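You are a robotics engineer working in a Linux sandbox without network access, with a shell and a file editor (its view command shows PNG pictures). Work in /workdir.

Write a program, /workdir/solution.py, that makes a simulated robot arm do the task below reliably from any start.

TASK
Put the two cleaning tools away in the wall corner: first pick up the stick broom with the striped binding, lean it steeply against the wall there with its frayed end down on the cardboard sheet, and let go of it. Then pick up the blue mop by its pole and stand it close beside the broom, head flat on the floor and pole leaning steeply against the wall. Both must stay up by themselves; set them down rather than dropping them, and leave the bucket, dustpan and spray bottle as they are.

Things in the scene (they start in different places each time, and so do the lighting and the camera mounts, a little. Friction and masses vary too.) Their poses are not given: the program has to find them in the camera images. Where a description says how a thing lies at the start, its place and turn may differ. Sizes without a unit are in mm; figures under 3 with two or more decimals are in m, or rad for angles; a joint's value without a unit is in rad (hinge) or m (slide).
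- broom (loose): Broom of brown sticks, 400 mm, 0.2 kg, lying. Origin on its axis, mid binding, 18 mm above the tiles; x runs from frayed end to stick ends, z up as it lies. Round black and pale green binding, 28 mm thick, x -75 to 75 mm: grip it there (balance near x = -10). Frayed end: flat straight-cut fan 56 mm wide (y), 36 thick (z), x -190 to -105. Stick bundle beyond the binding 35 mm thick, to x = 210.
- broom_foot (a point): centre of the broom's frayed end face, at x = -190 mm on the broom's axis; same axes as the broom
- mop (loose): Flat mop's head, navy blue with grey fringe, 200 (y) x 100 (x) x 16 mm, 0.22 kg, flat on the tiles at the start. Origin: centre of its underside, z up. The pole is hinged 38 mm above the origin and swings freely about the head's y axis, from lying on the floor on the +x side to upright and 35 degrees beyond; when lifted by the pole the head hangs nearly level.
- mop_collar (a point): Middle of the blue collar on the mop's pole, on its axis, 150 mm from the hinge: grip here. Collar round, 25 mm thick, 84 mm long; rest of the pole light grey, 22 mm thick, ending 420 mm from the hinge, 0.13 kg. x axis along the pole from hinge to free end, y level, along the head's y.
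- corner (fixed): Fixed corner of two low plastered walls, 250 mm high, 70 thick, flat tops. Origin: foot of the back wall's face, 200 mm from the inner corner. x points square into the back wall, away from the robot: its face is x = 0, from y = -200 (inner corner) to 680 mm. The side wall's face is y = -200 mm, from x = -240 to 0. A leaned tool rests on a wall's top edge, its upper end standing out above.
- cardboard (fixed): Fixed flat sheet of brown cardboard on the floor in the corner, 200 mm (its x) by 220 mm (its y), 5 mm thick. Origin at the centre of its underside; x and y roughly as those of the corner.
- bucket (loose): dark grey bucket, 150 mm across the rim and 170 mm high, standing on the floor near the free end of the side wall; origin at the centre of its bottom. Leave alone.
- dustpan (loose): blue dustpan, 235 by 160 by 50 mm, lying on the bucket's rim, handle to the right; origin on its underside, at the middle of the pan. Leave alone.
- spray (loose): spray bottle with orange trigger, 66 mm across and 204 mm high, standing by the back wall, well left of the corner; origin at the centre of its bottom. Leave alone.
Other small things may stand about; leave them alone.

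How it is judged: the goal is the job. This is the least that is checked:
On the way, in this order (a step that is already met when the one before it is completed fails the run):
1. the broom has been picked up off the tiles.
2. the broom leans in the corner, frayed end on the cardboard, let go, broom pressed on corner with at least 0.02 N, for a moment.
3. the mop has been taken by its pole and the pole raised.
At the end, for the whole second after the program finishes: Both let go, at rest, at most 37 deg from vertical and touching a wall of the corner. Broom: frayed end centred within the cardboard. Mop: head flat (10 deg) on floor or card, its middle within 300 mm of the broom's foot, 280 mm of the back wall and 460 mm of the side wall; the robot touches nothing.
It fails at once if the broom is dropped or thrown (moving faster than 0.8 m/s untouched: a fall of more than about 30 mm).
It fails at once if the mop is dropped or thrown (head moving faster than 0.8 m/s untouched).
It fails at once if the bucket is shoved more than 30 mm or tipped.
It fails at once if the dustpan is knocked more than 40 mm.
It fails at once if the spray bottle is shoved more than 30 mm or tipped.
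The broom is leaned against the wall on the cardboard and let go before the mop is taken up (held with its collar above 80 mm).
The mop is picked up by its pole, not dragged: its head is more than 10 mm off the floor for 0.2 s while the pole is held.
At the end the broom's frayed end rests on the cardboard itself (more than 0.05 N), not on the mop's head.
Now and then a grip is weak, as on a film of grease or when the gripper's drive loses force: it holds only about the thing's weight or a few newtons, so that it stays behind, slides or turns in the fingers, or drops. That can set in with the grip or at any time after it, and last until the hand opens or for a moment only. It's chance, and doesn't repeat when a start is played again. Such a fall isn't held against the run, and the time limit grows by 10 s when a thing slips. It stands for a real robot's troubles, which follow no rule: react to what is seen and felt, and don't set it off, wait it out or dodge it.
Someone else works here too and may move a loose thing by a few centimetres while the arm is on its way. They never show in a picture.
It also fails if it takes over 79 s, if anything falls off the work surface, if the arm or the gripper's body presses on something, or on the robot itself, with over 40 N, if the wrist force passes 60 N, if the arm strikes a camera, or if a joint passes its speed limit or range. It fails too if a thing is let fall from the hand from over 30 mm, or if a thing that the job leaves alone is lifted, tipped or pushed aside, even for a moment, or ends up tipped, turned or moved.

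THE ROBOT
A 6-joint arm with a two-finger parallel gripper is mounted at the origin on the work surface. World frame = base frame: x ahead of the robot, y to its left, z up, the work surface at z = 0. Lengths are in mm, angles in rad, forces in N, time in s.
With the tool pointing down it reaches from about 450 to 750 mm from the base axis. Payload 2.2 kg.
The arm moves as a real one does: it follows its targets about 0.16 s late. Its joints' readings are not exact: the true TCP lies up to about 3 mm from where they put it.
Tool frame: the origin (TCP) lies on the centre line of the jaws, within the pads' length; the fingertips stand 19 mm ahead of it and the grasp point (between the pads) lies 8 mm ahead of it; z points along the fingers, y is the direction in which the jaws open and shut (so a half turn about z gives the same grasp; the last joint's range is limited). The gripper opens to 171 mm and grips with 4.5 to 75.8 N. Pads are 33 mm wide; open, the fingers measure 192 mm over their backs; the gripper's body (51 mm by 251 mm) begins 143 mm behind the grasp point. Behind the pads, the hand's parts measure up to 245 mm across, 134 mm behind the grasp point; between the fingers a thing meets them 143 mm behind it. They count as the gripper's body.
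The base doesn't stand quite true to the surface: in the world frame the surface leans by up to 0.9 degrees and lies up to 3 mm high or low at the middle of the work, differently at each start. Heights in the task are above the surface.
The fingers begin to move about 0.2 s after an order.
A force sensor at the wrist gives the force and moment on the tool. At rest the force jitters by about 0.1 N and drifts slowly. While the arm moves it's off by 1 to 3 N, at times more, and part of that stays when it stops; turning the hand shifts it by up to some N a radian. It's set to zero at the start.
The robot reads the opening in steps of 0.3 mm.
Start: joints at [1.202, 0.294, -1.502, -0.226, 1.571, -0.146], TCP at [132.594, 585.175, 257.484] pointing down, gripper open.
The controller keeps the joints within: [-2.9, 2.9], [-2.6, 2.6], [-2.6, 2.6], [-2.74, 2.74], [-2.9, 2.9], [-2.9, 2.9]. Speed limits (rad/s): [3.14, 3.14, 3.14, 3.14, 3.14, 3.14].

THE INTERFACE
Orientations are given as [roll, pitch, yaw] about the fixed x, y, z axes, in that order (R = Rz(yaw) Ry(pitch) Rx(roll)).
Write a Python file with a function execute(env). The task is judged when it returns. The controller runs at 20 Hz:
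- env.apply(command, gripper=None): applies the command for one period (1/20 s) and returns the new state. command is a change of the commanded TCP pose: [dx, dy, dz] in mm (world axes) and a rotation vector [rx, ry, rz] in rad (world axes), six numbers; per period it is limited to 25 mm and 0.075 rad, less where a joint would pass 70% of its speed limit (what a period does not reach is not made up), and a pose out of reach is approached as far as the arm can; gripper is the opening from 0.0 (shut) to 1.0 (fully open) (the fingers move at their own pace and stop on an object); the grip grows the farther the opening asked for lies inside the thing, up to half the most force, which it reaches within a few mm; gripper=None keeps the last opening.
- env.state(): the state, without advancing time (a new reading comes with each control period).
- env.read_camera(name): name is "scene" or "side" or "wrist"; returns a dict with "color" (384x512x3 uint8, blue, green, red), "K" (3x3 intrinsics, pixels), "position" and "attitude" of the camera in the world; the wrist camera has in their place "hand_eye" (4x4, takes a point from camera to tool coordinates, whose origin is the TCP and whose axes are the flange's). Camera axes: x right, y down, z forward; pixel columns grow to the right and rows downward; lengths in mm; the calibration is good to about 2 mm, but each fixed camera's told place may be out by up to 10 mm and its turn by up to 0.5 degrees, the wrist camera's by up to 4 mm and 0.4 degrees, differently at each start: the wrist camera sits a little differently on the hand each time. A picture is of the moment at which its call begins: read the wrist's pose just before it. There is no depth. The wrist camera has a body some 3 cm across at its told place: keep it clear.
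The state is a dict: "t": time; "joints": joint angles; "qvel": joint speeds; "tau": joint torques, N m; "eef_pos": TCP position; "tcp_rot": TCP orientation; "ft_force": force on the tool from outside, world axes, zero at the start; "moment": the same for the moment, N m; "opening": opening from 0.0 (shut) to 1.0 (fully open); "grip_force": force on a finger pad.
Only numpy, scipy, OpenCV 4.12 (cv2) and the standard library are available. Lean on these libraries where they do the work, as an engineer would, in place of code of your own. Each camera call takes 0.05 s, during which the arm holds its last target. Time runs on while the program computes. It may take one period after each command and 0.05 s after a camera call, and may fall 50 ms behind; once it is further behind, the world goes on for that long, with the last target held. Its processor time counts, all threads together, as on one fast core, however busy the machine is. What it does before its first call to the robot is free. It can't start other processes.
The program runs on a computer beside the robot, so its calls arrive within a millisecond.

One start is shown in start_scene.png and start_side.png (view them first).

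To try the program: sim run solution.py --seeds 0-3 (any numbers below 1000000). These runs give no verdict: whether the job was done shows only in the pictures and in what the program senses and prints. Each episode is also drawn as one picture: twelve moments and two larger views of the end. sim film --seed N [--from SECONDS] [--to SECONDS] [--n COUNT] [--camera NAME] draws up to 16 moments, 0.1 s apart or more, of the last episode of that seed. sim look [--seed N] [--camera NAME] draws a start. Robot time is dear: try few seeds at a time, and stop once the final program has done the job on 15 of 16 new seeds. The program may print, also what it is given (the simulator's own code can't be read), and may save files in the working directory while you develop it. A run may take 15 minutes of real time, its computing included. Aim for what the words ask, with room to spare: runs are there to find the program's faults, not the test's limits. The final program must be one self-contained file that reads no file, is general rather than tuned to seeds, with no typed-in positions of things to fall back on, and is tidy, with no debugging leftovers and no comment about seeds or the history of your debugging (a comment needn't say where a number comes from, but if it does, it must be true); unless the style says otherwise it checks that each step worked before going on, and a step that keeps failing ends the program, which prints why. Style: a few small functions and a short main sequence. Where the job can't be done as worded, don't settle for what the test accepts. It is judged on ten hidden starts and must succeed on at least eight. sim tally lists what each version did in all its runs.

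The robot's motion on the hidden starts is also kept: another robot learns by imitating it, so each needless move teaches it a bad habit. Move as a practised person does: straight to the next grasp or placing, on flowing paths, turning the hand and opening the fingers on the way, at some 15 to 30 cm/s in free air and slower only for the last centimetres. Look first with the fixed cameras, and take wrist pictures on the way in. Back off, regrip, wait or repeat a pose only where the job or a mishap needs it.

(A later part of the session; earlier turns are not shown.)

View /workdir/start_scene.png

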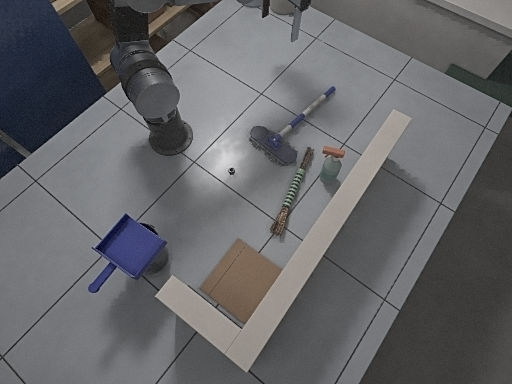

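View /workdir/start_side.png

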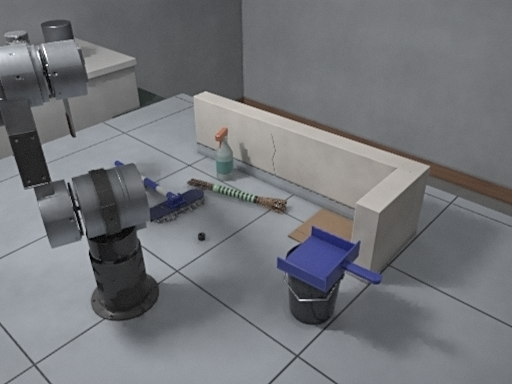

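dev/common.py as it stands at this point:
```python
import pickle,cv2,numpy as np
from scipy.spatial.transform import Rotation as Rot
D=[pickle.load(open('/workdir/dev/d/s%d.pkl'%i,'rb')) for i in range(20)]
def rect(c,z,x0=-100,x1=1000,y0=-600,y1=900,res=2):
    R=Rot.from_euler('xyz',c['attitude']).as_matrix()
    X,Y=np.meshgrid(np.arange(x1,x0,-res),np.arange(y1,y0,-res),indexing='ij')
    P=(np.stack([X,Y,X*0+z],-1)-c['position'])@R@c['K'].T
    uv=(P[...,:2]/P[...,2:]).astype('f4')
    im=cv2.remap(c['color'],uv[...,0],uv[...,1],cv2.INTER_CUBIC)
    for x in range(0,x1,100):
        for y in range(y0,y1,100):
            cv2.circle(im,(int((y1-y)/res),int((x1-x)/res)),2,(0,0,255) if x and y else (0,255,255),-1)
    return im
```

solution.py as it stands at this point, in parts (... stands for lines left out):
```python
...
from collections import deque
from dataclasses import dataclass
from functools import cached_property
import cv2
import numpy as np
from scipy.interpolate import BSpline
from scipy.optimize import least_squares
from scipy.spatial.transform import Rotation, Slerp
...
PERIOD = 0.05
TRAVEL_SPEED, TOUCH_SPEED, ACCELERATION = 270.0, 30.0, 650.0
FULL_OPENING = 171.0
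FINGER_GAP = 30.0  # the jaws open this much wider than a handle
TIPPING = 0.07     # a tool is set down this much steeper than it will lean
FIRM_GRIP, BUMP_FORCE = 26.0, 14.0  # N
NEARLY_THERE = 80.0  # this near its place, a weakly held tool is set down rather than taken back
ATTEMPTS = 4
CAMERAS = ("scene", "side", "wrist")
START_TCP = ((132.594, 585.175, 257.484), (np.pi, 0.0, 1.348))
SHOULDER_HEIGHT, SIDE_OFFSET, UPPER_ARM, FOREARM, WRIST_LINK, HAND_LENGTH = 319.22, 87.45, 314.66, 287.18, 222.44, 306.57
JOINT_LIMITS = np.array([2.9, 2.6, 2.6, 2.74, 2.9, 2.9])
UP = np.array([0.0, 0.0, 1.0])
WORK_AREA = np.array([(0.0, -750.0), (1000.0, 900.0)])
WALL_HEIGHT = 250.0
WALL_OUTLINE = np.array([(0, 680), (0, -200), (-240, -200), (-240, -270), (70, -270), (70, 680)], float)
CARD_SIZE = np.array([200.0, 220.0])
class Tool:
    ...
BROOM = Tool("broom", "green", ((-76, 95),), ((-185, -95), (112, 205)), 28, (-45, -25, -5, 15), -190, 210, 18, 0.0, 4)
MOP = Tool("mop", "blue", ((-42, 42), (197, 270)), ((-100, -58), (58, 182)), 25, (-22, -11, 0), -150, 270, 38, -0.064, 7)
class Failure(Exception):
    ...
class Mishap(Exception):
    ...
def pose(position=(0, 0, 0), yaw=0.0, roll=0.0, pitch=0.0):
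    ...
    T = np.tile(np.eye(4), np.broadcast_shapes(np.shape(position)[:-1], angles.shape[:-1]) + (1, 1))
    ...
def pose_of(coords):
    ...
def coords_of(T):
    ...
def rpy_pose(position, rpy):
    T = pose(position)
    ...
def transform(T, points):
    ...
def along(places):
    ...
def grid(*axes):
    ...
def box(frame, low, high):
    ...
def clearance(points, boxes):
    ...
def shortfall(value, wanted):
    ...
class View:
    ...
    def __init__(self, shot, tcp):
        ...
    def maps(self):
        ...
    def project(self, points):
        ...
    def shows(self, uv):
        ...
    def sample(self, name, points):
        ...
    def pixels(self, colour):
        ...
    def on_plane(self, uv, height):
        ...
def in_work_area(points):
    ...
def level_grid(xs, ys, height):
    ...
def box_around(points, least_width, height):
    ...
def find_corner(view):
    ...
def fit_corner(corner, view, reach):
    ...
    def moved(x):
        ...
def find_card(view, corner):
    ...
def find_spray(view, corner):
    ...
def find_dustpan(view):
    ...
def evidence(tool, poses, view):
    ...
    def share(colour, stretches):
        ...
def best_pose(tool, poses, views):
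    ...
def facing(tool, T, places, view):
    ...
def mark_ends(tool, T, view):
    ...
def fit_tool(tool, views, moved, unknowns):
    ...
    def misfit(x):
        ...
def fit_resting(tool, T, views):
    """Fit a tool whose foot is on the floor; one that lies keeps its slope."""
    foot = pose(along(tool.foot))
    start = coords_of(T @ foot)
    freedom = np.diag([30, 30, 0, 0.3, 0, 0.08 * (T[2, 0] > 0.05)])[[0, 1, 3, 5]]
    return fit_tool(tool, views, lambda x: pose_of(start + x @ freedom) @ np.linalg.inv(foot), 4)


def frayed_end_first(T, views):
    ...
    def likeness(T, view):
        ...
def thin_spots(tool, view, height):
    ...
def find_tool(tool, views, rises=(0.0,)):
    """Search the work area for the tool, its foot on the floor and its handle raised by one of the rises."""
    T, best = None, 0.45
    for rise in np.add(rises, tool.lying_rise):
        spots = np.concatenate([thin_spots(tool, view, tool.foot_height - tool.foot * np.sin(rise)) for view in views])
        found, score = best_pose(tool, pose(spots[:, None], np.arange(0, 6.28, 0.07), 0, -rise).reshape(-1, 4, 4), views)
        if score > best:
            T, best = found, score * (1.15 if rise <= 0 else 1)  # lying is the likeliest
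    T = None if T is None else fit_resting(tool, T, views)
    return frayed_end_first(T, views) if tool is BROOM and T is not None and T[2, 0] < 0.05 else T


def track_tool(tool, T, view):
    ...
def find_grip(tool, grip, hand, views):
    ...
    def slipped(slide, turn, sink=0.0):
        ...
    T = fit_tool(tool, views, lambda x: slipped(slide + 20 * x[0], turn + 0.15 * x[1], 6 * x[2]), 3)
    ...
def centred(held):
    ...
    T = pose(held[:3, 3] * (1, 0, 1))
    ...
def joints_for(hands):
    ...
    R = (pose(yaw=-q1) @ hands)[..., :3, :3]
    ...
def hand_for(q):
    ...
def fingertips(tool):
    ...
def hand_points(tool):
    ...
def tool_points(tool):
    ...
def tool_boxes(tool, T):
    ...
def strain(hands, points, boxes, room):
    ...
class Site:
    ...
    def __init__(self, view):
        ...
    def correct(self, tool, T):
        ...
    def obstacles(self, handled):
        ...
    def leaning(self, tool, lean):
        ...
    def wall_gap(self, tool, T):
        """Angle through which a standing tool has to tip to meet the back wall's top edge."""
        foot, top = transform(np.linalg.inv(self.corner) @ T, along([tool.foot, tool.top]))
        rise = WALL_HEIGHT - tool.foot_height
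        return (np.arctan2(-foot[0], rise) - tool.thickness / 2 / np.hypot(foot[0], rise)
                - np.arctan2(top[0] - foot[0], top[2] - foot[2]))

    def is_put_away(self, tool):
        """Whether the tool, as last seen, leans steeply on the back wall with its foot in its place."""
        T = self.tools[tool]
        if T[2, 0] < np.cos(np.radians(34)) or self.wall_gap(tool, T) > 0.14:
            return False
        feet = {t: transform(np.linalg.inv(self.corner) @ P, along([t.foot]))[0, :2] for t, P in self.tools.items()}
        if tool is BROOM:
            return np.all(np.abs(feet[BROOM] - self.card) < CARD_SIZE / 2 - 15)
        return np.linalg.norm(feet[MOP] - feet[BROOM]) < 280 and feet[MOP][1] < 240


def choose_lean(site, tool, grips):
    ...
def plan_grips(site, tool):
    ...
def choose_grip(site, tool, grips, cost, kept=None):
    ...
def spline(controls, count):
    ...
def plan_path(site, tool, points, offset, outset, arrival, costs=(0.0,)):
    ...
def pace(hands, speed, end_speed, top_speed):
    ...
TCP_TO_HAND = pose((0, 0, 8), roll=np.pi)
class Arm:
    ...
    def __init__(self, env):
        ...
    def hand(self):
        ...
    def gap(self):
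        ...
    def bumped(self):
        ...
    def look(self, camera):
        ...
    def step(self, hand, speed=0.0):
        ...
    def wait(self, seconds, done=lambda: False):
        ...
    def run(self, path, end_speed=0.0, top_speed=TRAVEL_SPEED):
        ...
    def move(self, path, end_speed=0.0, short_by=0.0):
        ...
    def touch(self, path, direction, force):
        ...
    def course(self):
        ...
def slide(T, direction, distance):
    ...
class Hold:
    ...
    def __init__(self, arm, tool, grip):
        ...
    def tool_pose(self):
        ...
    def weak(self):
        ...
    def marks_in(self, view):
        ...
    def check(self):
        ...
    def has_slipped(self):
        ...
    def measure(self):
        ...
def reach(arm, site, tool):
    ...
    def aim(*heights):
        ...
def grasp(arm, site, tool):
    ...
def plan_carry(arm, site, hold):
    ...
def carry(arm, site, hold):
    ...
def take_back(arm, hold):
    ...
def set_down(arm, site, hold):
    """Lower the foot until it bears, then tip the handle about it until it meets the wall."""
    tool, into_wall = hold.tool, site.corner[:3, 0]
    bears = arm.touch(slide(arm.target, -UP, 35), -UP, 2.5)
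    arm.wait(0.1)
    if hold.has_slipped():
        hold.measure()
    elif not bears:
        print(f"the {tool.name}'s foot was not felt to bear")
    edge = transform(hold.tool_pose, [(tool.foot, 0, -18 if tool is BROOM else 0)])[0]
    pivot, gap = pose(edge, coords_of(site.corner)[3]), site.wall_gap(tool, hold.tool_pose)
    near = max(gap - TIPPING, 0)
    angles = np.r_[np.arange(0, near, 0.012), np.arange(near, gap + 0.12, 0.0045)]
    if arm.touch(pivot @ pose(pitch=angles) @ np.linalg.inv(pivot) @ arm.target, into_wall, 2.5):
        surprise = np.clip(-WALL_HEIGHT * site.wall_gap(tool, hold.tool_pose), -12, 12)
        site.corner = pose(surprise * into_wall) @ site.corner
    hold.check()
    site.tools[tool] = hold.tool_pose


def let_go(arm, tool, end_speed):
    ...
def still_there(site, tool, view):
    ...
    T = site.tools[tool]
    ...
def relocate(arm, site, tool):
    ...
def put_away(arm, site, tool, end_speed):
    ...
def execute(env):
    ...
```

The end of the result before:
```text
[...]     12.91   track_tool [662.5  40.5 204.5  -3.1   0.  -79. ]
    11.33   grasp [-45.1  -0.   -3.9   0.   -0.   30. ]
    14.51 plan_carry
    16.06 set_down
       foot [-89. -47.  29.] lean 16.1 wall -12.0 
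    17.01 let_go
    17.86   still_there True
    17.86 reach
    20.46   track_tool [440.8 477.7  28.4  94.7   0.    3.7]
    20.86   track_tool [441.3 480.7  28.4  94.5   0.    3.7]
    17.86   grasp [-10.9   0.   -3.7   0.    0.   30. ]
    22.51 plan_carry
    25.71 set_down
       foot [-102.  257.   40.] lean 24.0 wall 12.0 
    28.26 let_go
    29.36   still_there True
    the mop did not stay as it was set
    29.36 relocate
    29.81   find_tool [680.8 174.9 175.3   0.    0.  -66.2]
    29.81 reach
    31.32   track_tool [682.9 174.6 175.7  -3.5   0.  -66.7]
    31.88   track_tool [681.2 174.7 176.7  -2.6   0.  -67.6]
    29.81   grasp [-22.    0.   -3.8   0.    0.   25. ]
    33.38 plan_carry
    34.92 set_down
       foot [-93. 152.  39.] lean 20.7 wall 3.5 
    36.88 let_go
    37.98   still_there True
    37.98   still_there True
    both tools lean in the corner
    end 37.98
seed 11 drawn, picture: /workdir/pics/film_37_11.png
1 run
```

```bash
cd /workdir; python3 - <<'E'
s=open('solution.py').read()
def sub(a,b,new):
    global s
    i=s.index(a); j=s.index(b,i) if b else len(s)
    s=s[:i]+new+s[j:]
def rep(a,b):
    global s
    assert a in s,a
    s=s.replace(a,b)
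rep('''"""Fit a tool whose foot is on the floor; one that lies keeps its slope."""''','''"""Fit a tool whose foot is on the floor. It keeps its slope if it lies or there is only one view."""''')
rep('0.08 * (T[2, 0] > 0.05)','0.08 * (T[2, 0] > 0.05 and len(views) > 1)')
rep('''        spots = np.concatenate([thin_spots(tool, view, tool.foot_height - tool.foot * np.sin(rise)) for view in views])
''','''        height = tool.foot_height * (np.cos(rise) if tool is BROOM else 1) - tool.foot * np.sin(rise)
        spots = np.concatenate([thin_spots(tool, view, height) for view in views])
''')
rep('slide(arm.target, -UP, 35)','slide(arm.target, -UP, 55)')
rep('''        print(f"the {tool.name}'s foot was not felt to bear")''','''        raise Failure(f"the {tool.name}'s foot did not meet the floor")''')
rep('''        surprise = np.clip(-WALL_HEIGHT * site.wall_gap(tool, hold.tool_pose), -12, 12)
        site.corner = pose(surprise * into_wall) @ site.corner
''','''        site.felt_wall(tool, hold.tool_pose)
''')
rep('''    def is_put_away(''','''    def felt_wall(self, tool, T):
        """Shift the corner to where a tool met it, if that is within the camera's error."""
        shift = -WALL_HEIGHT * self.wall_gap(tool, T)
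        if abs(shift) < 15:
            self.corner = self.corner @ pose(along(shift))

    def is_put_away(''')
rep('''    tool, into_wall = hold.tool, site.corner[:3, 0]
''','''    tool = hold.tool
''')
rep('arm.target, into_wall, 2.5','arm.target, site.corner[:3, 0], 2.5')
open('solution.py','w').write(s)
E
cd dev; cat > t7.py <<'E'
import sys;sys.path.insert(0,'/workdir')
from common import *
from solution import *
def lk(T,view):
    fan = np.clip(view.sample("brown", transform(T, level_grid(np.arange(-180, -110, 5), np.arange(-28, 29, 4), 0))), 0, 2)
    band = view.sample("green", transform(T, level_grid(np.arange(72, 92, 2), np.arange(-8, 9, 4), 0)))
    return np.array([min(fan[:, :7].mean(), fan[:, 8:].mean()), np.clip(band, 0, 4).mean()])
for i,d in enumerate(D):
    v=View(d['scene'],None);s=Site(v);T=s.tools[BROOM]
    print(i,(lk(T,v)-lk(T@pose((19,0,0),np.pi),v)).round(2),[round(float(evidence(t,s.tools[t][None],v)[0]),2) for t in s.tools],end=' | ')
E
python3 t7.py; cat ../solution.py; awk 'length>120' ../solution.py | wc -l
```

```text
0 [0.43 0.31] [0.93, 0.84] | 1 [0.32 0.37] [0.98, 0.84] | 2 [0.55 0.19] [0.99, 0.89] | 3 [0.64 0.28] [0.98, 0.87] | 4 [0.42 0.34] [0.98, 0.89] | 5 [0.72 0.41] [0.98, 0.85] | 6 [0.51 0.43] [0.96, 0.85] | 7 [0.64 0.33] [0.94, 0.87] | 8 [0.37 0.25] [0.97, 0.88] | 9 [0.63 0.47] [0.95, 0.89] | 10 [0.42 0.22] [0.91, 0.81] | 11 [0.66 0.25] [0.98, 0.82] | 12 [ 0.85 -0.  ] [0.96, 0.85] | 13 [0.68 0.46] [0.97, 0.93] | 14 [0.34 0.39] [0.96, 0.86] | 15 [0.67 0.53] [0.98, 0.91] | 16 [0.66 0.62] [0.97, 0.92] | 17 [0.67 0.35] [0.97, 0.9] | 18 [0.68 0.32] [0.94, 0.87] | 19 [0.5 0.4] [0.99, 0.83] | """Lean the broom, then the mop, against the back wall of the corner.

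Lengths are in mm, angles in rad, poses are 4x4 matrices.
Hand frame: origin at the grasp point, z from the fingertips to the wrist, x towards the camera.
Tool frame: origin in the middle of the binding or collar, x up the handle, y level.
A grip is the pose of the hand in the tool's frame.
"""
from collections import deque
from dataclasses import dataclass
from functools import cached_property

import cv2
import numpy as np
from scipy.interpolate import BSpline
from scipy.optimize import least_squares
from scipy.spatial.transform import Rotation, Slerp

cv2.setNumThreads(1)

PERIOD = 0.05
TRAVEL_SPEED, TOUCH_SPEED, ACCELERATION = 270.0, 30.0, 650.0
FULL_OPENING = 171.0
FINGER_GAP = 30.0  # the jaws open this much wider than a handle
TIPPING = 0.07     # a tool is set down this much steeper than it will lean
FIRM_GRIP, BUMP_FORCE = 26.0, 14.0  # N
NEARLY_THERE = 80.0  # this near its place, a weakly held tool is set down rather than taken back
ATTEMPTS = 4
CAMERAS = ("scene", "side", "wrist")
START_TCP = ((132.594, 585.175, 257.484), (np.pi, 0.0, 1.348))
SHOULDER_HEIGHT, SIDE_OFFSET, UPPER_ARM, FOREARM, WRIST_LINK, HAND_LENGTH = 319.22, 87.45, 314.66, 287.18, 222.44, 306.57
JOINT_LIMITS = np.array([2.9, 2.6, 2.6, 2.74, 2.9, 2.9])

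UP = np.array([0.0, 0.0, 1.0])
WORK_AREA = np.array([(0.0, -750.0), (1000.0, 900.0)])
WALL_HEIGHT = 250.0
WALL_OUTLINE = np.array([(0, 680), (0, -200), (-240, -200), (-240, -270), (70, -270), (70, 680)], float)
CARD_SIZE = np.array([200.0, 220.0])


@dataclass(frozen=True)
class Tool:
    name: str
    colour: str         # of the marks by which it is found
    marks: tuple        # stretches of the axis in that colour
    others: tuple       # stretches of the axis in other colours
    thickness: float    # where it is gripped
    holds: tuple        # places on the axis where it may be gripped
    foot: float         # place on the axis of the frayed end or the hinge
    top: float          # place on the axis of the free end
    foot_height: float  # of the foot when the tool lies on the floor
    lying_rise: float   # slope of the axis then
    tip_gap: float      # left between the fingertips and the floor


BROOM = Tool("broom", "green", ((-76, 95),), ((-185, -95), (112, 205)), 28, (-45, -25, -5, 15), -190, 210, 18, 0.0, 4)
MOP = Tool("mop", "blue", ((-42, 42), (197, 270)), ((-100, -58), (58, 182)), 25, (-22, -11, 0), -150, 270, 38, -0.064, 7)


class Failure(Exception):
    """The job cannot go on."""


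class Mishap(Exception):
    """An attempt went wrong and may be made again."""


# ---------------------------------------------------------------- geometry

def pose(position=(0, 0, 0), yaw=0.0, roll=0.0, pitch=0.0):
    """Pose(s) turned by yaw about z, then by roll about the new x, then by pitch about the new y."""
    angles = np.stack(np.broadcast_arrays(yaw, roll, pitch), -1).astype(float)
    T = np.tile(np.eye(4), np.broadcast_shapes(np.shape(position)[:-1], angles.shape[:-1]) + (1, 1))
    T[..., :3, :3] = Rotation.from_euler("ZXY", angles.reshape(-1, 3)).as_matrix().reshape(angles.shape + (3,))
    T[..., :3, 3] = position
    return T


def pose_of(coords):
    return pose(coords[..., :3], *np.moveaxis(coords[..., 3:], -1, 0))


def coords_of(T):
    """Position, yaw, roll and pitch; the yaw is within half a turn of the bearing from the base."""
    yaw, roll, pitch = Rotation.from_matrix(T[:3, :3]).as_euler("ZXY")
    bearing = np.arctan2(T[1, 3], T[0, 3])
    return np.r_[T[:3, 3], bearing + (yaw - bearing + np.pi) % (2 * np.pi) - np.pi, roll, pitch]


def rpy_pose(position, rpy):
    T = pose(position)
    T[:3, :3] = Rotation.from_euler("xyz", rpy).as_matrix()
    return T


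def transform(T, points):
    return np.asarray(points, float) @ np.swapaxes(T[..., :3, :3], -1, -2) + T[..., None, :3, 3]


def along(places):
    """Points on a frame's x axis."""
    return np.multiply.outer(places, (1.0, 0.0, 0.0))


def grid(*axes):
    return np.stack(np.meshgrid(*axes, indexing="ij"), -1).reshape(-1, len(axes)).astype(float)


def box(frame, low, high):
    """An obstacle: the transform from the world to its centre, and its half sizes."""
    low, high = np.array(low, float), np.array(high, float)
    return np.linalg.inv(frame @ pose((low + high) / 2)), (high - low) / 2


def clearance(points, boxes):
    """Least distance of each set of points (..., n, 3) from the boxes, negative inside one."""
    flat = np.float32(points.reshape(-1, 3).T)
    least = np.full(flat.shape[1], np.inf, np.float32)
    for T, half in boxes:
        over = np.abs(np.float32(T[:3, :3]) @ flat + np.float32(T[:3, 3:])) - np.float32(half[:, None])
        least = np.minimum(least, np.linalg.norm(np.maximum(over, 0), axis=0) + np.minimum(over.max(0), 0))
    return least.reshape(points.shape[:-1]).min(-1)


def shortfall(value, wanted):
    """0 if the value is as large as wanted, 1 if it is zero, and growing fast below that."""
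    return np.maximum(1 - value / wanted, 0) ** 2


# ---------------------------------------------------------------- vision

class View:
    """One picture, with the pose of its camera and its colour maps."""

    def __init__(self, shot, tcp):
        self.image, self.K, self.on_wrist = shot["color"], shot["K"], "hand_eye" in shot
        self.T = tcp @ shot["hand_eye"] if self.on_wrist else rpy_pose(shot["position"], shot["attitude"])
        self.eye = self.T[:3, 3]
        self.last_row = 262 if self.on_wrist else 380  # below it the gripper's body is in the way

    @cached_property
    def maps(self):
        """A colour counts as present where its map exceeds 1."""
        b, g, r = cv2.split(np.float32(cv2.GaussianBlur(self.image, (0, 0), 0.7)))
        total = b + g + r + 30
        return {"green": (g - np.maximum(r, b)) / (0.02 * total), "blue": (b - np.maximum(r, g)) / (0.09 * total),
                "brown": (r - b) / (0.06 * total), "orange": np.minimum(r - g, 3 * (g - b)) / (0.06 * total),
                "light": np.log(total)}

    def project(self, points):
        q = (points - self.eye) @ (self.T[:3, :3] @ self.K.T)
        return q[..., :2] / np.maximum(q[..., 2:], 1e-3)

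    def shows(self, uv):
        return np.all((uv > 3) & (uv < (508, self.last_row)), axis=-1)

    def sample(self, name, points):
        """A colour map at world points (rows, columns, 3)."""
        uv = np.float32(np.clip(self.project(points), -9, 9999))
        return cv2.remap(self.maps[name], uv, None, cv2.INTER_LINEAR)

    def pixels(self, colour):
        return np.argwhere(self.maps[colour] > 1)[:, ::-1]

    def on_plane(self, uv, height):
        rays = np.c_[uv, np.ones(len(uv))] @ np.linalg.inv(self.K).T @ self.T[:3, :3].T
        return self.eye + rays * (height - self.eye[2]) / np.minimum(rays[:, 2:], -1e-6)


def in_work_area(points):
    return np.all((points[..., :2] > WORK_AREA[0]) & (points[..., :2] < WORK_AREA[1]), axis=-1)


def level_grid(xs, ys, height):
    return grid(xs, ys, [height]).reshape(len(xs), len(ys), 3)


def box_around(points, least_width, height):
    centre, size, angle = cv2.minAreaRect(np.float32(points[:, :2]))
    half = np.maximum(size, least_width) / 2
    return box(pose((*centre, 0), np.radians(angle)), (*-half, -50), (*half, height))


def find_corner(view):
    """Match the L of the walls' top, which is warmer in colour than the tiles but not brown."""
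    cell, low, best = 8.0, np.array([-480.0, -400.0]), (0.0, None)
    plane = level_grid(*(np.arange(a - 200, b + 200, cell) for a, b in WORK_AREA.T), WALL_HEIGHT)
    warm = view.sample("brown", plane)
    warm -= np.median(warm[in_work_area(plane)])
    warm = np.clip(np.minimum(warm, 1.5 - warm), 0, 0.4)
    for yaw in np.arange(-0.45, 0.45, 0.03):
        outline = (WALL_OUTLINE @ pose(yaw=yaw)[:2, :2].T - low) / cell
        shape = cv2.fillPoly(np.zeros((120, 145), np.float32), [np.int32(outline[:, ::-1].round())], 1.0)
        match = cv2.matchTemplate(warm, shape - cv2.blur(shape, (17, 17)), cv2.TM_CCORR)
        _, score, _, (j, i) = cv2.minMaxLoc(match)
        if score > best[0]:
            best = score, pose((*(plane[i, j, :2] - low), 0), yaw)
    if best[1] is None:
        raise Failure("the corner was not found")
    return fit_corner(fit_corner(best[1], view, 20), view, 8)


def fit_corner(corner, view, reach):
    """Fit the outline of the walls' top to the strongest edges within reach of it."""
    points, normals = [], []
    for a, b in zip(WALL_OUTLINE, np.roll(WALL_OUTLINE, -1, 0)):
        length = np.linalg.norm(b - a)
        for s in np.arange(15, length - 10, 10):
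            points.append((*(a + (b - a) * s / length), WALL_HEIGHT))
            normals.append(((b - a)[1] / length, (a - b)[0] / length, 0))
    points, normals, steps = np.array(points), np.array(normals), np.arange(-reach, reach + 0.1, 0.5)
    probes = transform(corner, points[:, None] + steps[:, None] * normals[:, None])
    edge = sum(np.abs(np.gradient(cv2.GaussianBlur(view.sample(name, probes), (9, 3), 0), axis=1)) * weight
               for name, weight in (("light", 1.0), ("brown", 0.3)))
    found = points + steps[edge.argmax(1), None] * normals

    def moved(x):
        return pose((*x[:2], 0), x[2] / 500)

    fit = least_squares(lambda x: np.sum((transform(moved(x), points) - found) * normals, 1), np.zeros(3),
                        loss="cauchy", f_scale=3.0, xtol=1e-3)
    return corner @ moved(fit.x)


def find_card(view, corner):
    """Centre of the cardboard in the corner's frame, from the two edges that no wall hides."""
    plane = level_grid(np.arange(-330, 0, 2), np.arange(-200, 150, 2), 5)
    brown = np.uint8(view.sample("brown", transform(corner, plane)) > 1)
    sheet = plane[cv2.morphologyEx(brown, cv2.MORPH_OPEN, np.ones((45, 45), np.uint8)) > 0]
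    if not len(sheet):
        raise Failure("the cardboard was not found")
    return np.array([sheet[:, 0].min(), sheet[:, 1].max()]) + CARD_SIZE * (0.5, -0.5)


def find_spray(view, corner):
    """A box around the spray bottle, found by its trigger along the back wall."""
    strip = transform(corner, level_grid(np.arange(-200, 0, 3), np.arange(200, 680, 3), 192))
    orange = view.sample("orange", strip)
    if orange.max() < 1:
        raise Failure("the spray bottle was not found")
    labels = cv2.connectedComponents(np.uint8(orange > 0.55 * orange.max()))[1]
    return box_around(strip[labels == labels.flat[orange.argmax()]], 68, 206)


def find_dustpan(view):
    """A box around the dustpan and the bucket under it: the largest blue patch."""
    _, labels, stats, centres = cv2.connectedComponentsWithStats(np.uint8(view.maps["blue"] > 1))
    areas = (stats[:, cv2.CC_STAT_AREA] * in_work_area(view.on_plane(centres, 195)))[1:]
    if not areas.any():
        raise Failure("the dustpan was not found")
    return box_around(view.on_plane(np.argwhere(labels == areas.argmax() + 1)[:, ::-1], 195), 160, 225)


def evidence(tool, poses, view):
    """How well each pose explains a picture: 1 if all of the tool shows as it should, 0 if none does."""
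    def share(colour, stretches):
        points = along(np.concatenate([np.linspace(a + 4, b - 4, 14 // len(stretches)) for a, b in stretches]))
        return np.clip(view.sample(colour, transform(poses, points)), 0, 1.2).mean(1) / 1.2

    marked = share(tool.colour, tool.marks) - share(tool.colour, tool.others)
    rest = share("brown", tool.others) if tool is BROOM else share("blue", [(-160, -118)])
    return marked * (0.7 + 0.3 * rest)


def best_pose(tool, poses, views):
    if not len(poses):
        return None, 0.0
    scores = np.concatenate([sum(evidence(tool, poses[i:i + 8000], view) for view in views)
                             for i in range(0, len(poses), 8000)])
    return poses[scores.argmax()], scores.max()


def facing(tool, T, places, view):
    """Pixels of the handle's surface at places on its axis, on the side nearest the camera."""
    outward = np.cross(T[:3, 0], np.cross(view.eye - T[:3, 3], T[:3, 0]))
    return view.project(transform(T, along(places)) + outward * tool.thickness / 2 / np.linalg.norm(outward))


def mark_ends(tool, T, view):
    """The ends of the marks near where pose T puts them.

    Each is (place on the axis, pixel, whether the picture's border leaves it whole, map from pixels to mm).
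    """
    pixels, ends = view.pixels(tool.colour), []
    for stretch in tool.marks:
        a, b = facing(tool, T, stretch, view)
        scale = view.K[0, 0] / np.linalg.norm(transform(T, along(stretch)).mean(0) - view.eye)  # pixels a mm
        length = np.linalg.norm(b - a)
        ahead = (b - a) / length
        frame = np.array([ahead, (-ahead[1], ahead[0])])
        u, v = frame @ (pixels - a).T
        near = (np.abs(v) < 28 * scale) & (np.abs(u - length / 2) < length / 2 + 28 * scale)
        u, v = u[near], v[near]
        if len(u) < max(0.12 * length * tool.thickness * scale, 10) or np.ptp(u) < 0.35 * length:
            continue
        line = np.polyfit(u, v, 1)
        core = u[np.abs(v - np.polyval(line, u)) < max(4 * scale, 1.5)]
        for place, end, outward in zip(stretch, np.percentile(core, (0.5, 99.5)) if len(core) > 4 else (), (-3, 3)):
            uv = a + np.array([end, np.polyval(line, end)]) @ frame
            ends.append((place, uv, view.shows(uv + outward * ahead), frame / scale))
    return ends


def fit_tool(tool, views, moved, unknowns):
    """Fit a pose to the marks seen. moved(x) gives the poses it may take, x of about 1 being a likely change."""
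    sights = [(view, *end) for view in views for end in mark_ends(tool, moved(np.zeros(unknowns)), view)]

    def misfit(x):
        T = moved(x)
        return np.concatenate([x] + [to_mm @ (facing(tool, T, [place], view)[0] - uv) * (0.5 * whole, 1)
                                     / (2.0 if view.on_wrist else 8.0) for view, place, uv, whole, to_mm in sights])

    return moved(least_squares(misfit, np.zeros(unknowns), loss="soft_l1", xtol=1e-3, ftol=1e-3).x) if sights else None


def fit_resting(tool, T, views):
    """Fit a tool whose foot is on the floor. It keeps its slope if it lies or there is only one view."""
    foot = pose(along(tool.foot))
    start = coords_of(T @ foot)
    freedom = np.diag([30, 30, 0, 0.3, 0, 0.08 * (T[2, 0] > 0.05 and len(views) > 1)])[[0, 1, 3, 5]]
    return fit_tool(tool, views, lambda x: pose_of(start + x @ freedom) @ np.linalg.inv(foot), 4)
< truncated lines 321-553 >
...p.array(outset)[np.int32(first)], 0, 1)
    detour = np.c_[np.outer(back, -site.corner[:3, 0]) + np.outer(lift, UP), np.zeros((len(back), 3))]
    middle = [outset[-1] + share * (arrival[0] - outset[-1]) + detour for share in (1 / 3, 2 / 3)]
    controls = np.array(np.broadcast_arrays(*outset, *middle, *arrival))
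    hands = pose_of(spline(controls, 32)) @ offset
    length = np.linalg.norm(np.diff(hands[..., :3, 3], axis=0), axis=-1).sum(0)
    cost = strain(hands, points, site.obstacles(tool), 45).sum(0) + length / 300 + (back + lift) / 1000
    return pose_of(spline(controls[:, np.argmin(cost + np.take(costs, np.int32(first)))], 120)) @ offset


def pace(hands, speed, end_speed, top_speed):
    """The poses for each period along a path, within the limits of speed, turn, joints and acceleration."""
    turns = Rotation.from_matrix(hands[:, :3, :3])
    moves = np.diff(hands[:, :3, 3], axis=0)
    step = np.maximum.reduce([np.linalg.norm(moves, axis=1), 250 * (turns[1:] * turns[:-1].inv()).magnitude(),
                              190 * np.abs(np.diff(joints_for(hands)[0], axis=0)).max(1)]) + 1e-6
    way = np.r_[0, np.cumsum(step)]
    bend = np.linalg.norm(np.diff(moves / step[:, None], axis=0), axis=1) / step[1:]
    limit = np.r_[speed, np.minimum(top_speed, np.sqrt(1.5 * ACCELERATION / (bend + 1e-9))), end_speed]
    limit = np.minimum(limit, np.maximum(end_speed, TOUCH_SPEED) + 4 * (way[-1] - way))
    v = np.sqrt((limit ** 2 + 2 * ACCELERATION * np.abs(way[:, None] - way)).min(1))
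    times = np.r_[0, np.cumsum(2 * step / (v[1:] + v[:-1]))]
    ticks = np.linspace(0, times[-1], max(round(times[-1] / PERIOD), 1) + 1)[1:]
    paced = pose(np.column_stack([np.interp(ticks, times, x) for x in hands[:, :3, 3].T]))
    paced[:, :3, :3] = Slerp(times, turns)(ticks).as_matrix()
    return paced, np.interp(ticks, times, v)


# ---------------------------------------------------------------- the arm

TCP_TO_HAND = pose((0, 0, 8), roll=np.pi)


class Arm:
    """Streams hand poses to the controller and keeps track of the commanded one."""

    def __init__(self, env):
        self.env, self.state = env, env.state()
        self.target = self.previous = rpy_pose(*START_TCP) @ TCP_TO_HAND
        self.speed, self.opening = 0.0, FULL_OPENING
        self.forces = deque([np.zeros(3)], maxlen=6)

    @property
    def hand(self):
        return rpy_pose(self.state["eef_pos"], self.state["tcp_rot"]) @ TCP_TO_HAND

    @property
    def gap(self):
        return self.state["opening"] * FULL_OPENING

    @property
    def bumped(self):
        return np.linalg.norm(self.state["ft_force"]) > BUMP_FORCE

    def look(self, camera):
        self.state = self.env.state()
        return View(self.env.read_camera(camera), rpy_pose(self.state["eef_pos"], self.state["tcp_rot"]))

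    def step(self, hand, speed=0.0):
        """One period towards a pose, within the limits at which the controller would cut the command short."""
        q, wanted = joints_for(np.array([self.target, hand]))[0]
        swing = np.clip(wanted, 0.01 - JOINT_LIMITS, JOINT_LIMITS - 0.01) - q
        share = 1 / max(1, np.abs(swing).max() / 0.1)
        for _ in range(2):
            reached = hand_for(q + share * swing)
            old, new = (T @ np.linalg.inv(TCP_TO_HAND) for T in (self.target, reached))
            command = np.r_[new[:3, 3] - old[:3, 3], Rotation.from_matrix(new[:3, :3] @ old[:3, :3].T).as_rotvec()]
            share /= max(1, np.linalg.norm(command[:3]) / 24, np.linalg.norm(command[3:]) / 0.072)
        self.previous, self.target, self.speed = self.target, reached, speed
        self.state = self.env.apply(command, self.opening / FULL_OPENING)
        self.forces.append(self.state["ft_force"])

    def wait(self, seconds, done=lambda: False):
        for _ in range(round(seconds / PERIOD)):
            if done():
                break
            self.step(self.target)

    def run(self, path, end_speed=0.0, top_speed=TRAVEL_SPEED):
        """Follow a path, yielding after each period the distance to its end; a period lost to a picture is made up."""
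        hands, speeds = pace(path, self.speed, end_speed, top_speed)
        i = 0
        while i < len(hands):
            self.step(hands[i], speeds[i])
            stepped = self.state["t"]
            yield np.linalg.norm(path[-1, :3, 3] - hands[i, :3, 3])
            i += 2 if self.env.state()["t"] > stepped + PERIOD / 2 and i + 3 < len(hands) else 1

    def move(self, path, end_speed=0.0, short_by=0.0):
        """Follow a path through free air, to its end or until that is near."""
        for left in self.run(path, end_speed):
            if self.bumped:
                self.step(self.hand)
                raise Mishap("the hand ran into something")
            if left < short_by:
                break

    def touch(self, path, direction, force):
        """Follow a slow path until something resists along the direction; say whether something did."""
        rest = np.median(self.forces, axis=0)
        for hand in path:
            self.step(hand)
            if (rest - self.state["ft_force"]) @ direction > force:
                self.step(pose(-0.5 * direction) @ self.hand)
                return True
        return False

    def course(self):
        """The first control points of a curve that carries on the present motion."""
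        now = coords_of(self.target)
        move = now - coords_of(self.previous)
        return [now, now + move * 4 * min(1, self.speed * PERIOD / (np.linalg.norm(move[:3]) + 1e-6))]


def slide(T, direction, distance):
    """Poses at touching speed along a straight line."""
    steps = np.linspace(0, distance, round(distance / TOUCH_SPEED / PERIOD) + 1)[1:]
    return pose(np.outer(steps, direction)) @ T


class Hold:
    """A tool in the hand, watched for slips."""

    def __init__(self, arm, tool, grip):
        self.arm, self.tool, self.grip = arm, tool, grip
        self.marks, self.trail = self.marks_in(arm.look("wrist")), [arm.target]

    @property
    def tool_pose(self):
        return self.arm.hand @ np.linalg.inv(self.grip)

    @property
    def weak(self):
        return self.arm.state["grip_force"] < FIRM_GRIP

    def marks_in(self, view):
        return {place: uv for place, uv, whole, _ in mark_ends(self.tool, self.tool_pose, view) if whole}

    def check(self):
        if self.arm.gap < 12:
            raise Mishap(f"the {self.tool.name} slipped out of the hand")

    def has_slipped(self):
        ends = mark_ends(self.tool, self.tool_pose, self.arm.look("wrist"))
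        seen = {place: uv for place, uv, _, _ in ends}
        return any(place not in seen or np.linalg.norm(seen[place] - uv) > 6 for place, uv in self.marks.items())

    def measure(self):
        """Stop and find out how the tool now sits in the hand; say whether it can be placed like that."""
        self.arm.step(self.arm.hand if self.arm.bumped else self.arm.target)
        self.arm.wait(0.25)
        self.check()
        if not self.has_slipped():
            return True
        views = [self.arm.look(camera) for camera in CAMERAS]
        grip = find_grip(self.tool, self.grip, self.arm.hand, views)
        self.arm.wait(PERIOD)
        self.check()
        if grip is None or not 0 < coords_of(grip)[5] < 1.05:  # beyond that the handle nears the camera
            return False
        self.grip = grip
        self.marks = self.marks_in(views[-1])
        return True


# ---------------------------------------------------------------- the steps

def reach(arm, site, tool):
    """Bring the open jaws around the handle, correcting the aim with wrist pictures on the way in."""
    site.doubt = np.zeros(3)
    grips, cost = plan_grips(site, tool)
    choice = choose_grip(site, tool, grips, cost)
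    arm.opening = tool.thickness + FINGER_GAP

    def aim(*heights):
        """Coordinates above the grip, square to the handle and to the jaws' axis."""
        T, hand = site.tools[tool], site.tools[tool] @ grips[choice]
        return [coords_of(pose(height * np.cross(T[:3, 0], hand[:3, 1])) @ hand) for height in heights]

    path = plan_path(site, tool, hand_points(tool), pose(), [arm.course()], aim(170, 10))
    for distance in (130, 50):
        arm.move(path, TOUCH_SPEED, short_by=distance)
        seen = track_tool(tool, site.tools[tool], arm.look("wrist"))
        if seen is None:
            raise Mishap(f"the {tool.name} is not where it was seen")
        site.correct(tool, seen)
        choice = choose_grip(site, tool, grips, cost, choice)
        path = pose_of(spline(np.array(arm.course() + aim(10 + 0.5 * distance, 10 + 0.25 * distance, 10)), 50))
    arm.move(path, TOUCH_SPEED)
    return np.subtract(*aim(0, 1))[:3]


def grasp(arm, site, tool):
    """Take the handle between the jaws, which centre it and square it up."""
    inward = reach(arm, site, tool)
    on_floor = arm.touch(slide(arm.target, inward, 10), inward, 4.0)
    arm.opening = 0.0
    if on_floor or arm.touch([arm.target] * 4, inward, 4.0):
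        arm.step(pose(-1.5 * inward) @ arm.target)
    arm.wait(0.8, lambda: arm.state["grip_force"] > FIRM_GRIP or arm.gap < 12)
    if abs(arm.gap - tool.thickness) > 9 or arm.state["grip_force"] < FIRM_GRIP:
        raise Mishap(f"no firm grip on the {tool.name}: {arm.gap:.0f} mm, {arm.state['grip_force']:.0f} N")
    return Hold(arm, tool, np.linalg.inv(centred(np.linalg.inv(arm.hand) @ site.tools[tool])))


def plan_carry(arm, site, hold):
    """A path that raises the handle about the foot and brings the foot to just above its place."""
    tool, foot = hold.tool, pose(along(hold.tool.foot))
    offset = np.linalg.inv(foot) @ hold.grip
    start = coords_of(arm.target @ np.linalg.inv(offset))
    lean = choose_lean(site, tool, hold.grip[None])[1][0]
    goal = coords_of(site.leaning(tool, lean) @ foot) + (0, 0, 10, 0, 0, -TIPPING)
    goal[5] = min(goal[5], max(start[5], -np.pi / 2))  # a tool that hangs upright is carried so
    lift, rise = max(tool.foot_height + 45 - start[2], 5), goal[5] - start[5]
    outset = [[start, start + (0, 0, 0.25 * lift, 0, 0, 0.45 * share * rise), start + (0, 0, lift, 0, 0, share * rise)]
              for share in (0.8, 0.55, 0.3)]
    arrival = [goal + np.r_[-15 * site.corner[:2, 0], 42, 0, 0, 0], goal]
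    points = np.r_[hand_points(tool), transform(np.linalg.inv(hold.grip), tool_points(tool))]
    return plan_path(site, tool, points, offset, outset, arrival, (0, 0.4, 0.8))


def carry(arm, site, hold):
    """Carry the tool to its place, planning anew after a slip; if the grip stays bad, take the tool back."""
    for slips in range(3):
        for tick, left in enumerate(arm.run(plan_carry(arm, site, hold), TOUCH_SPEED)):
            hold.check()
            hold.trail.append(arm.target)
            if arm.bumped or (left > NEARLY_THERE and (hold.weak or (tick % 20 == 13 and hold.has_slipped()))):
                break
        else:
            if slips or not hold.has_slipped():
                return
        if not hold.measure() or (left > NEARLY_THERE and (slips or hold.weak)):
            break
    take_back(arm, hold)
    raise Mishap(f"the grip on the {hold.tool.name} did not hold")


def take_back(arm, hold):
    """Lay the tool down again by the way it came."""
    for _ in arm.run(np.array([arm.target] + hold.trail[::-1]), top_speed=160):
        hold.check()
        if arm.bumped:
            arm.step(arm.hand)
            break


def set_down(arm, site, hold):
    """Lower the foot until it bears, then tip the handle about it until it meets the wall."""
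    tool = hold.tool
    bears = arm.touch(slide(arm.target, -UP, 55), -UP, 2.5)
    arm.wait(0.1)
    if hold.has_slipped():
        hold.measure()
    elif not bears:
        raise Failure(f"the {tool.name}'s foot did not meet the floor")
    edge = transform(hold.tool_pose, [(tool.foot, 0, -18 if tool is BROOM else 0)])[0]
    pivot, gap = pose(edge, coords_of(site.corner)[3]), site.wall_gap(tool, hold.tool_pose)
    near = max(gap - TIPPING, 0)
    angles = np.r_[np.arange(0, near, 0.012), np.arange(near, gap + 0.12, 0.0045)]
    if arm.touch(pivot @ pose(pitch=angles) @ np.linalg.inv(pivot) @ arm.target, site.corner[:3, 0], 2.5):
        site.felt_wall(tool, hold.tool_pose)
    hold.check()
    site.tools[tool] = hold.tool_pose


def let_go(arm, tool, end_speed):
    """Open the jaws and draw them off the handle."""
    arm.opening = tool.thickness + FINGER_GAP
    arm.wait(1.0, lambda: arm.gap > tool.thickness + 12)
    for _ in arm.run(arm.target @ pose(np.outer(np.linspace(0, 60, 20), UP)), end_speed):
        pass


def still_there(site, tool, view):
    """Whether the picture shows the tool's marks where it was left."""
    T = site.tools[tool]
    errors = [to_mm @ (facing(tool, T, [place], view)[0] - uv) for place, uv, _, to_mm in mark_ends(tool, T, view)]
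    return len(errors) > 0 and np.abs(errors[:2]).max() < (15 if view.on_wrist else 22)


def relocate(arm, site, tool):
    """Let the tool come to rest and find it again, if need be with the arm out of the cameras' way."""
    for aside in (False, True):
        if aside:
            start = coords_of(rpy_pose(*START_TCP) @ TCP_TO_HAND)
            arm.move(plan_path(site, tool, hand_points(tool), pose(), [arm.course()], [start + (0, 0, 50, 0, 0, 0), start]))
        arm.wait(0.4)
        T = find_tool(tool, [arm.look(camera) for camera in CAMERAS], np.radians([0, 8, 18, 28, 38, 48, 56, 64, 72, 80]))
        if T is not None:
            site.tools[tool] = T
            return
    raise Failure(f"the {tool.name} was lost from sight")


def put_away(arm, site, tool, end_speed):
    """Pick a tool up and lean it in its place, starting afresh after a mishap."""
    for _ in range(ATTEMPTS):
        try:
            hold = grasp(arm, site, tool)
            carry(arm, site, hold)
            set_down(arm, site, hold)
            let_go(arm, tool, end_speed)
            if still_there(site, tool, arm.look("wrist")) and site.is_put_away(tool):
                return
            print(f"the {tool.name} did not stay as it was set")
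        except Mishap as mishap:
            print(mishap)
            let_go(arm, tool, 0)
        relocate(arm, site, tool)
        if site.is_put_away(tool):
            return
    raise Failure(f"the {tool.name} could not be put away in {ATTEMPTS} attempts")


def execute(env):
    arm = Arm(env)
    try:
        site = Site(arm.look("scene"))
        put_away(arm, site, BROOM, end_speed=170)
        put_away(arm, site, MOP, end_speed=0)
        if not any(still_there(site, BROOM, arm.look(camera)) for camera in CAMERAS):
            relocate(arm, site, BROOM)
            if not site.is_put_away(BROOM):
                put_away(arm, site, BROOM, end_speed=0)
        print("both tools lean in the corner")
    except (Failure, Mishap) as failure:
        print("stopped:", failure)
7
```

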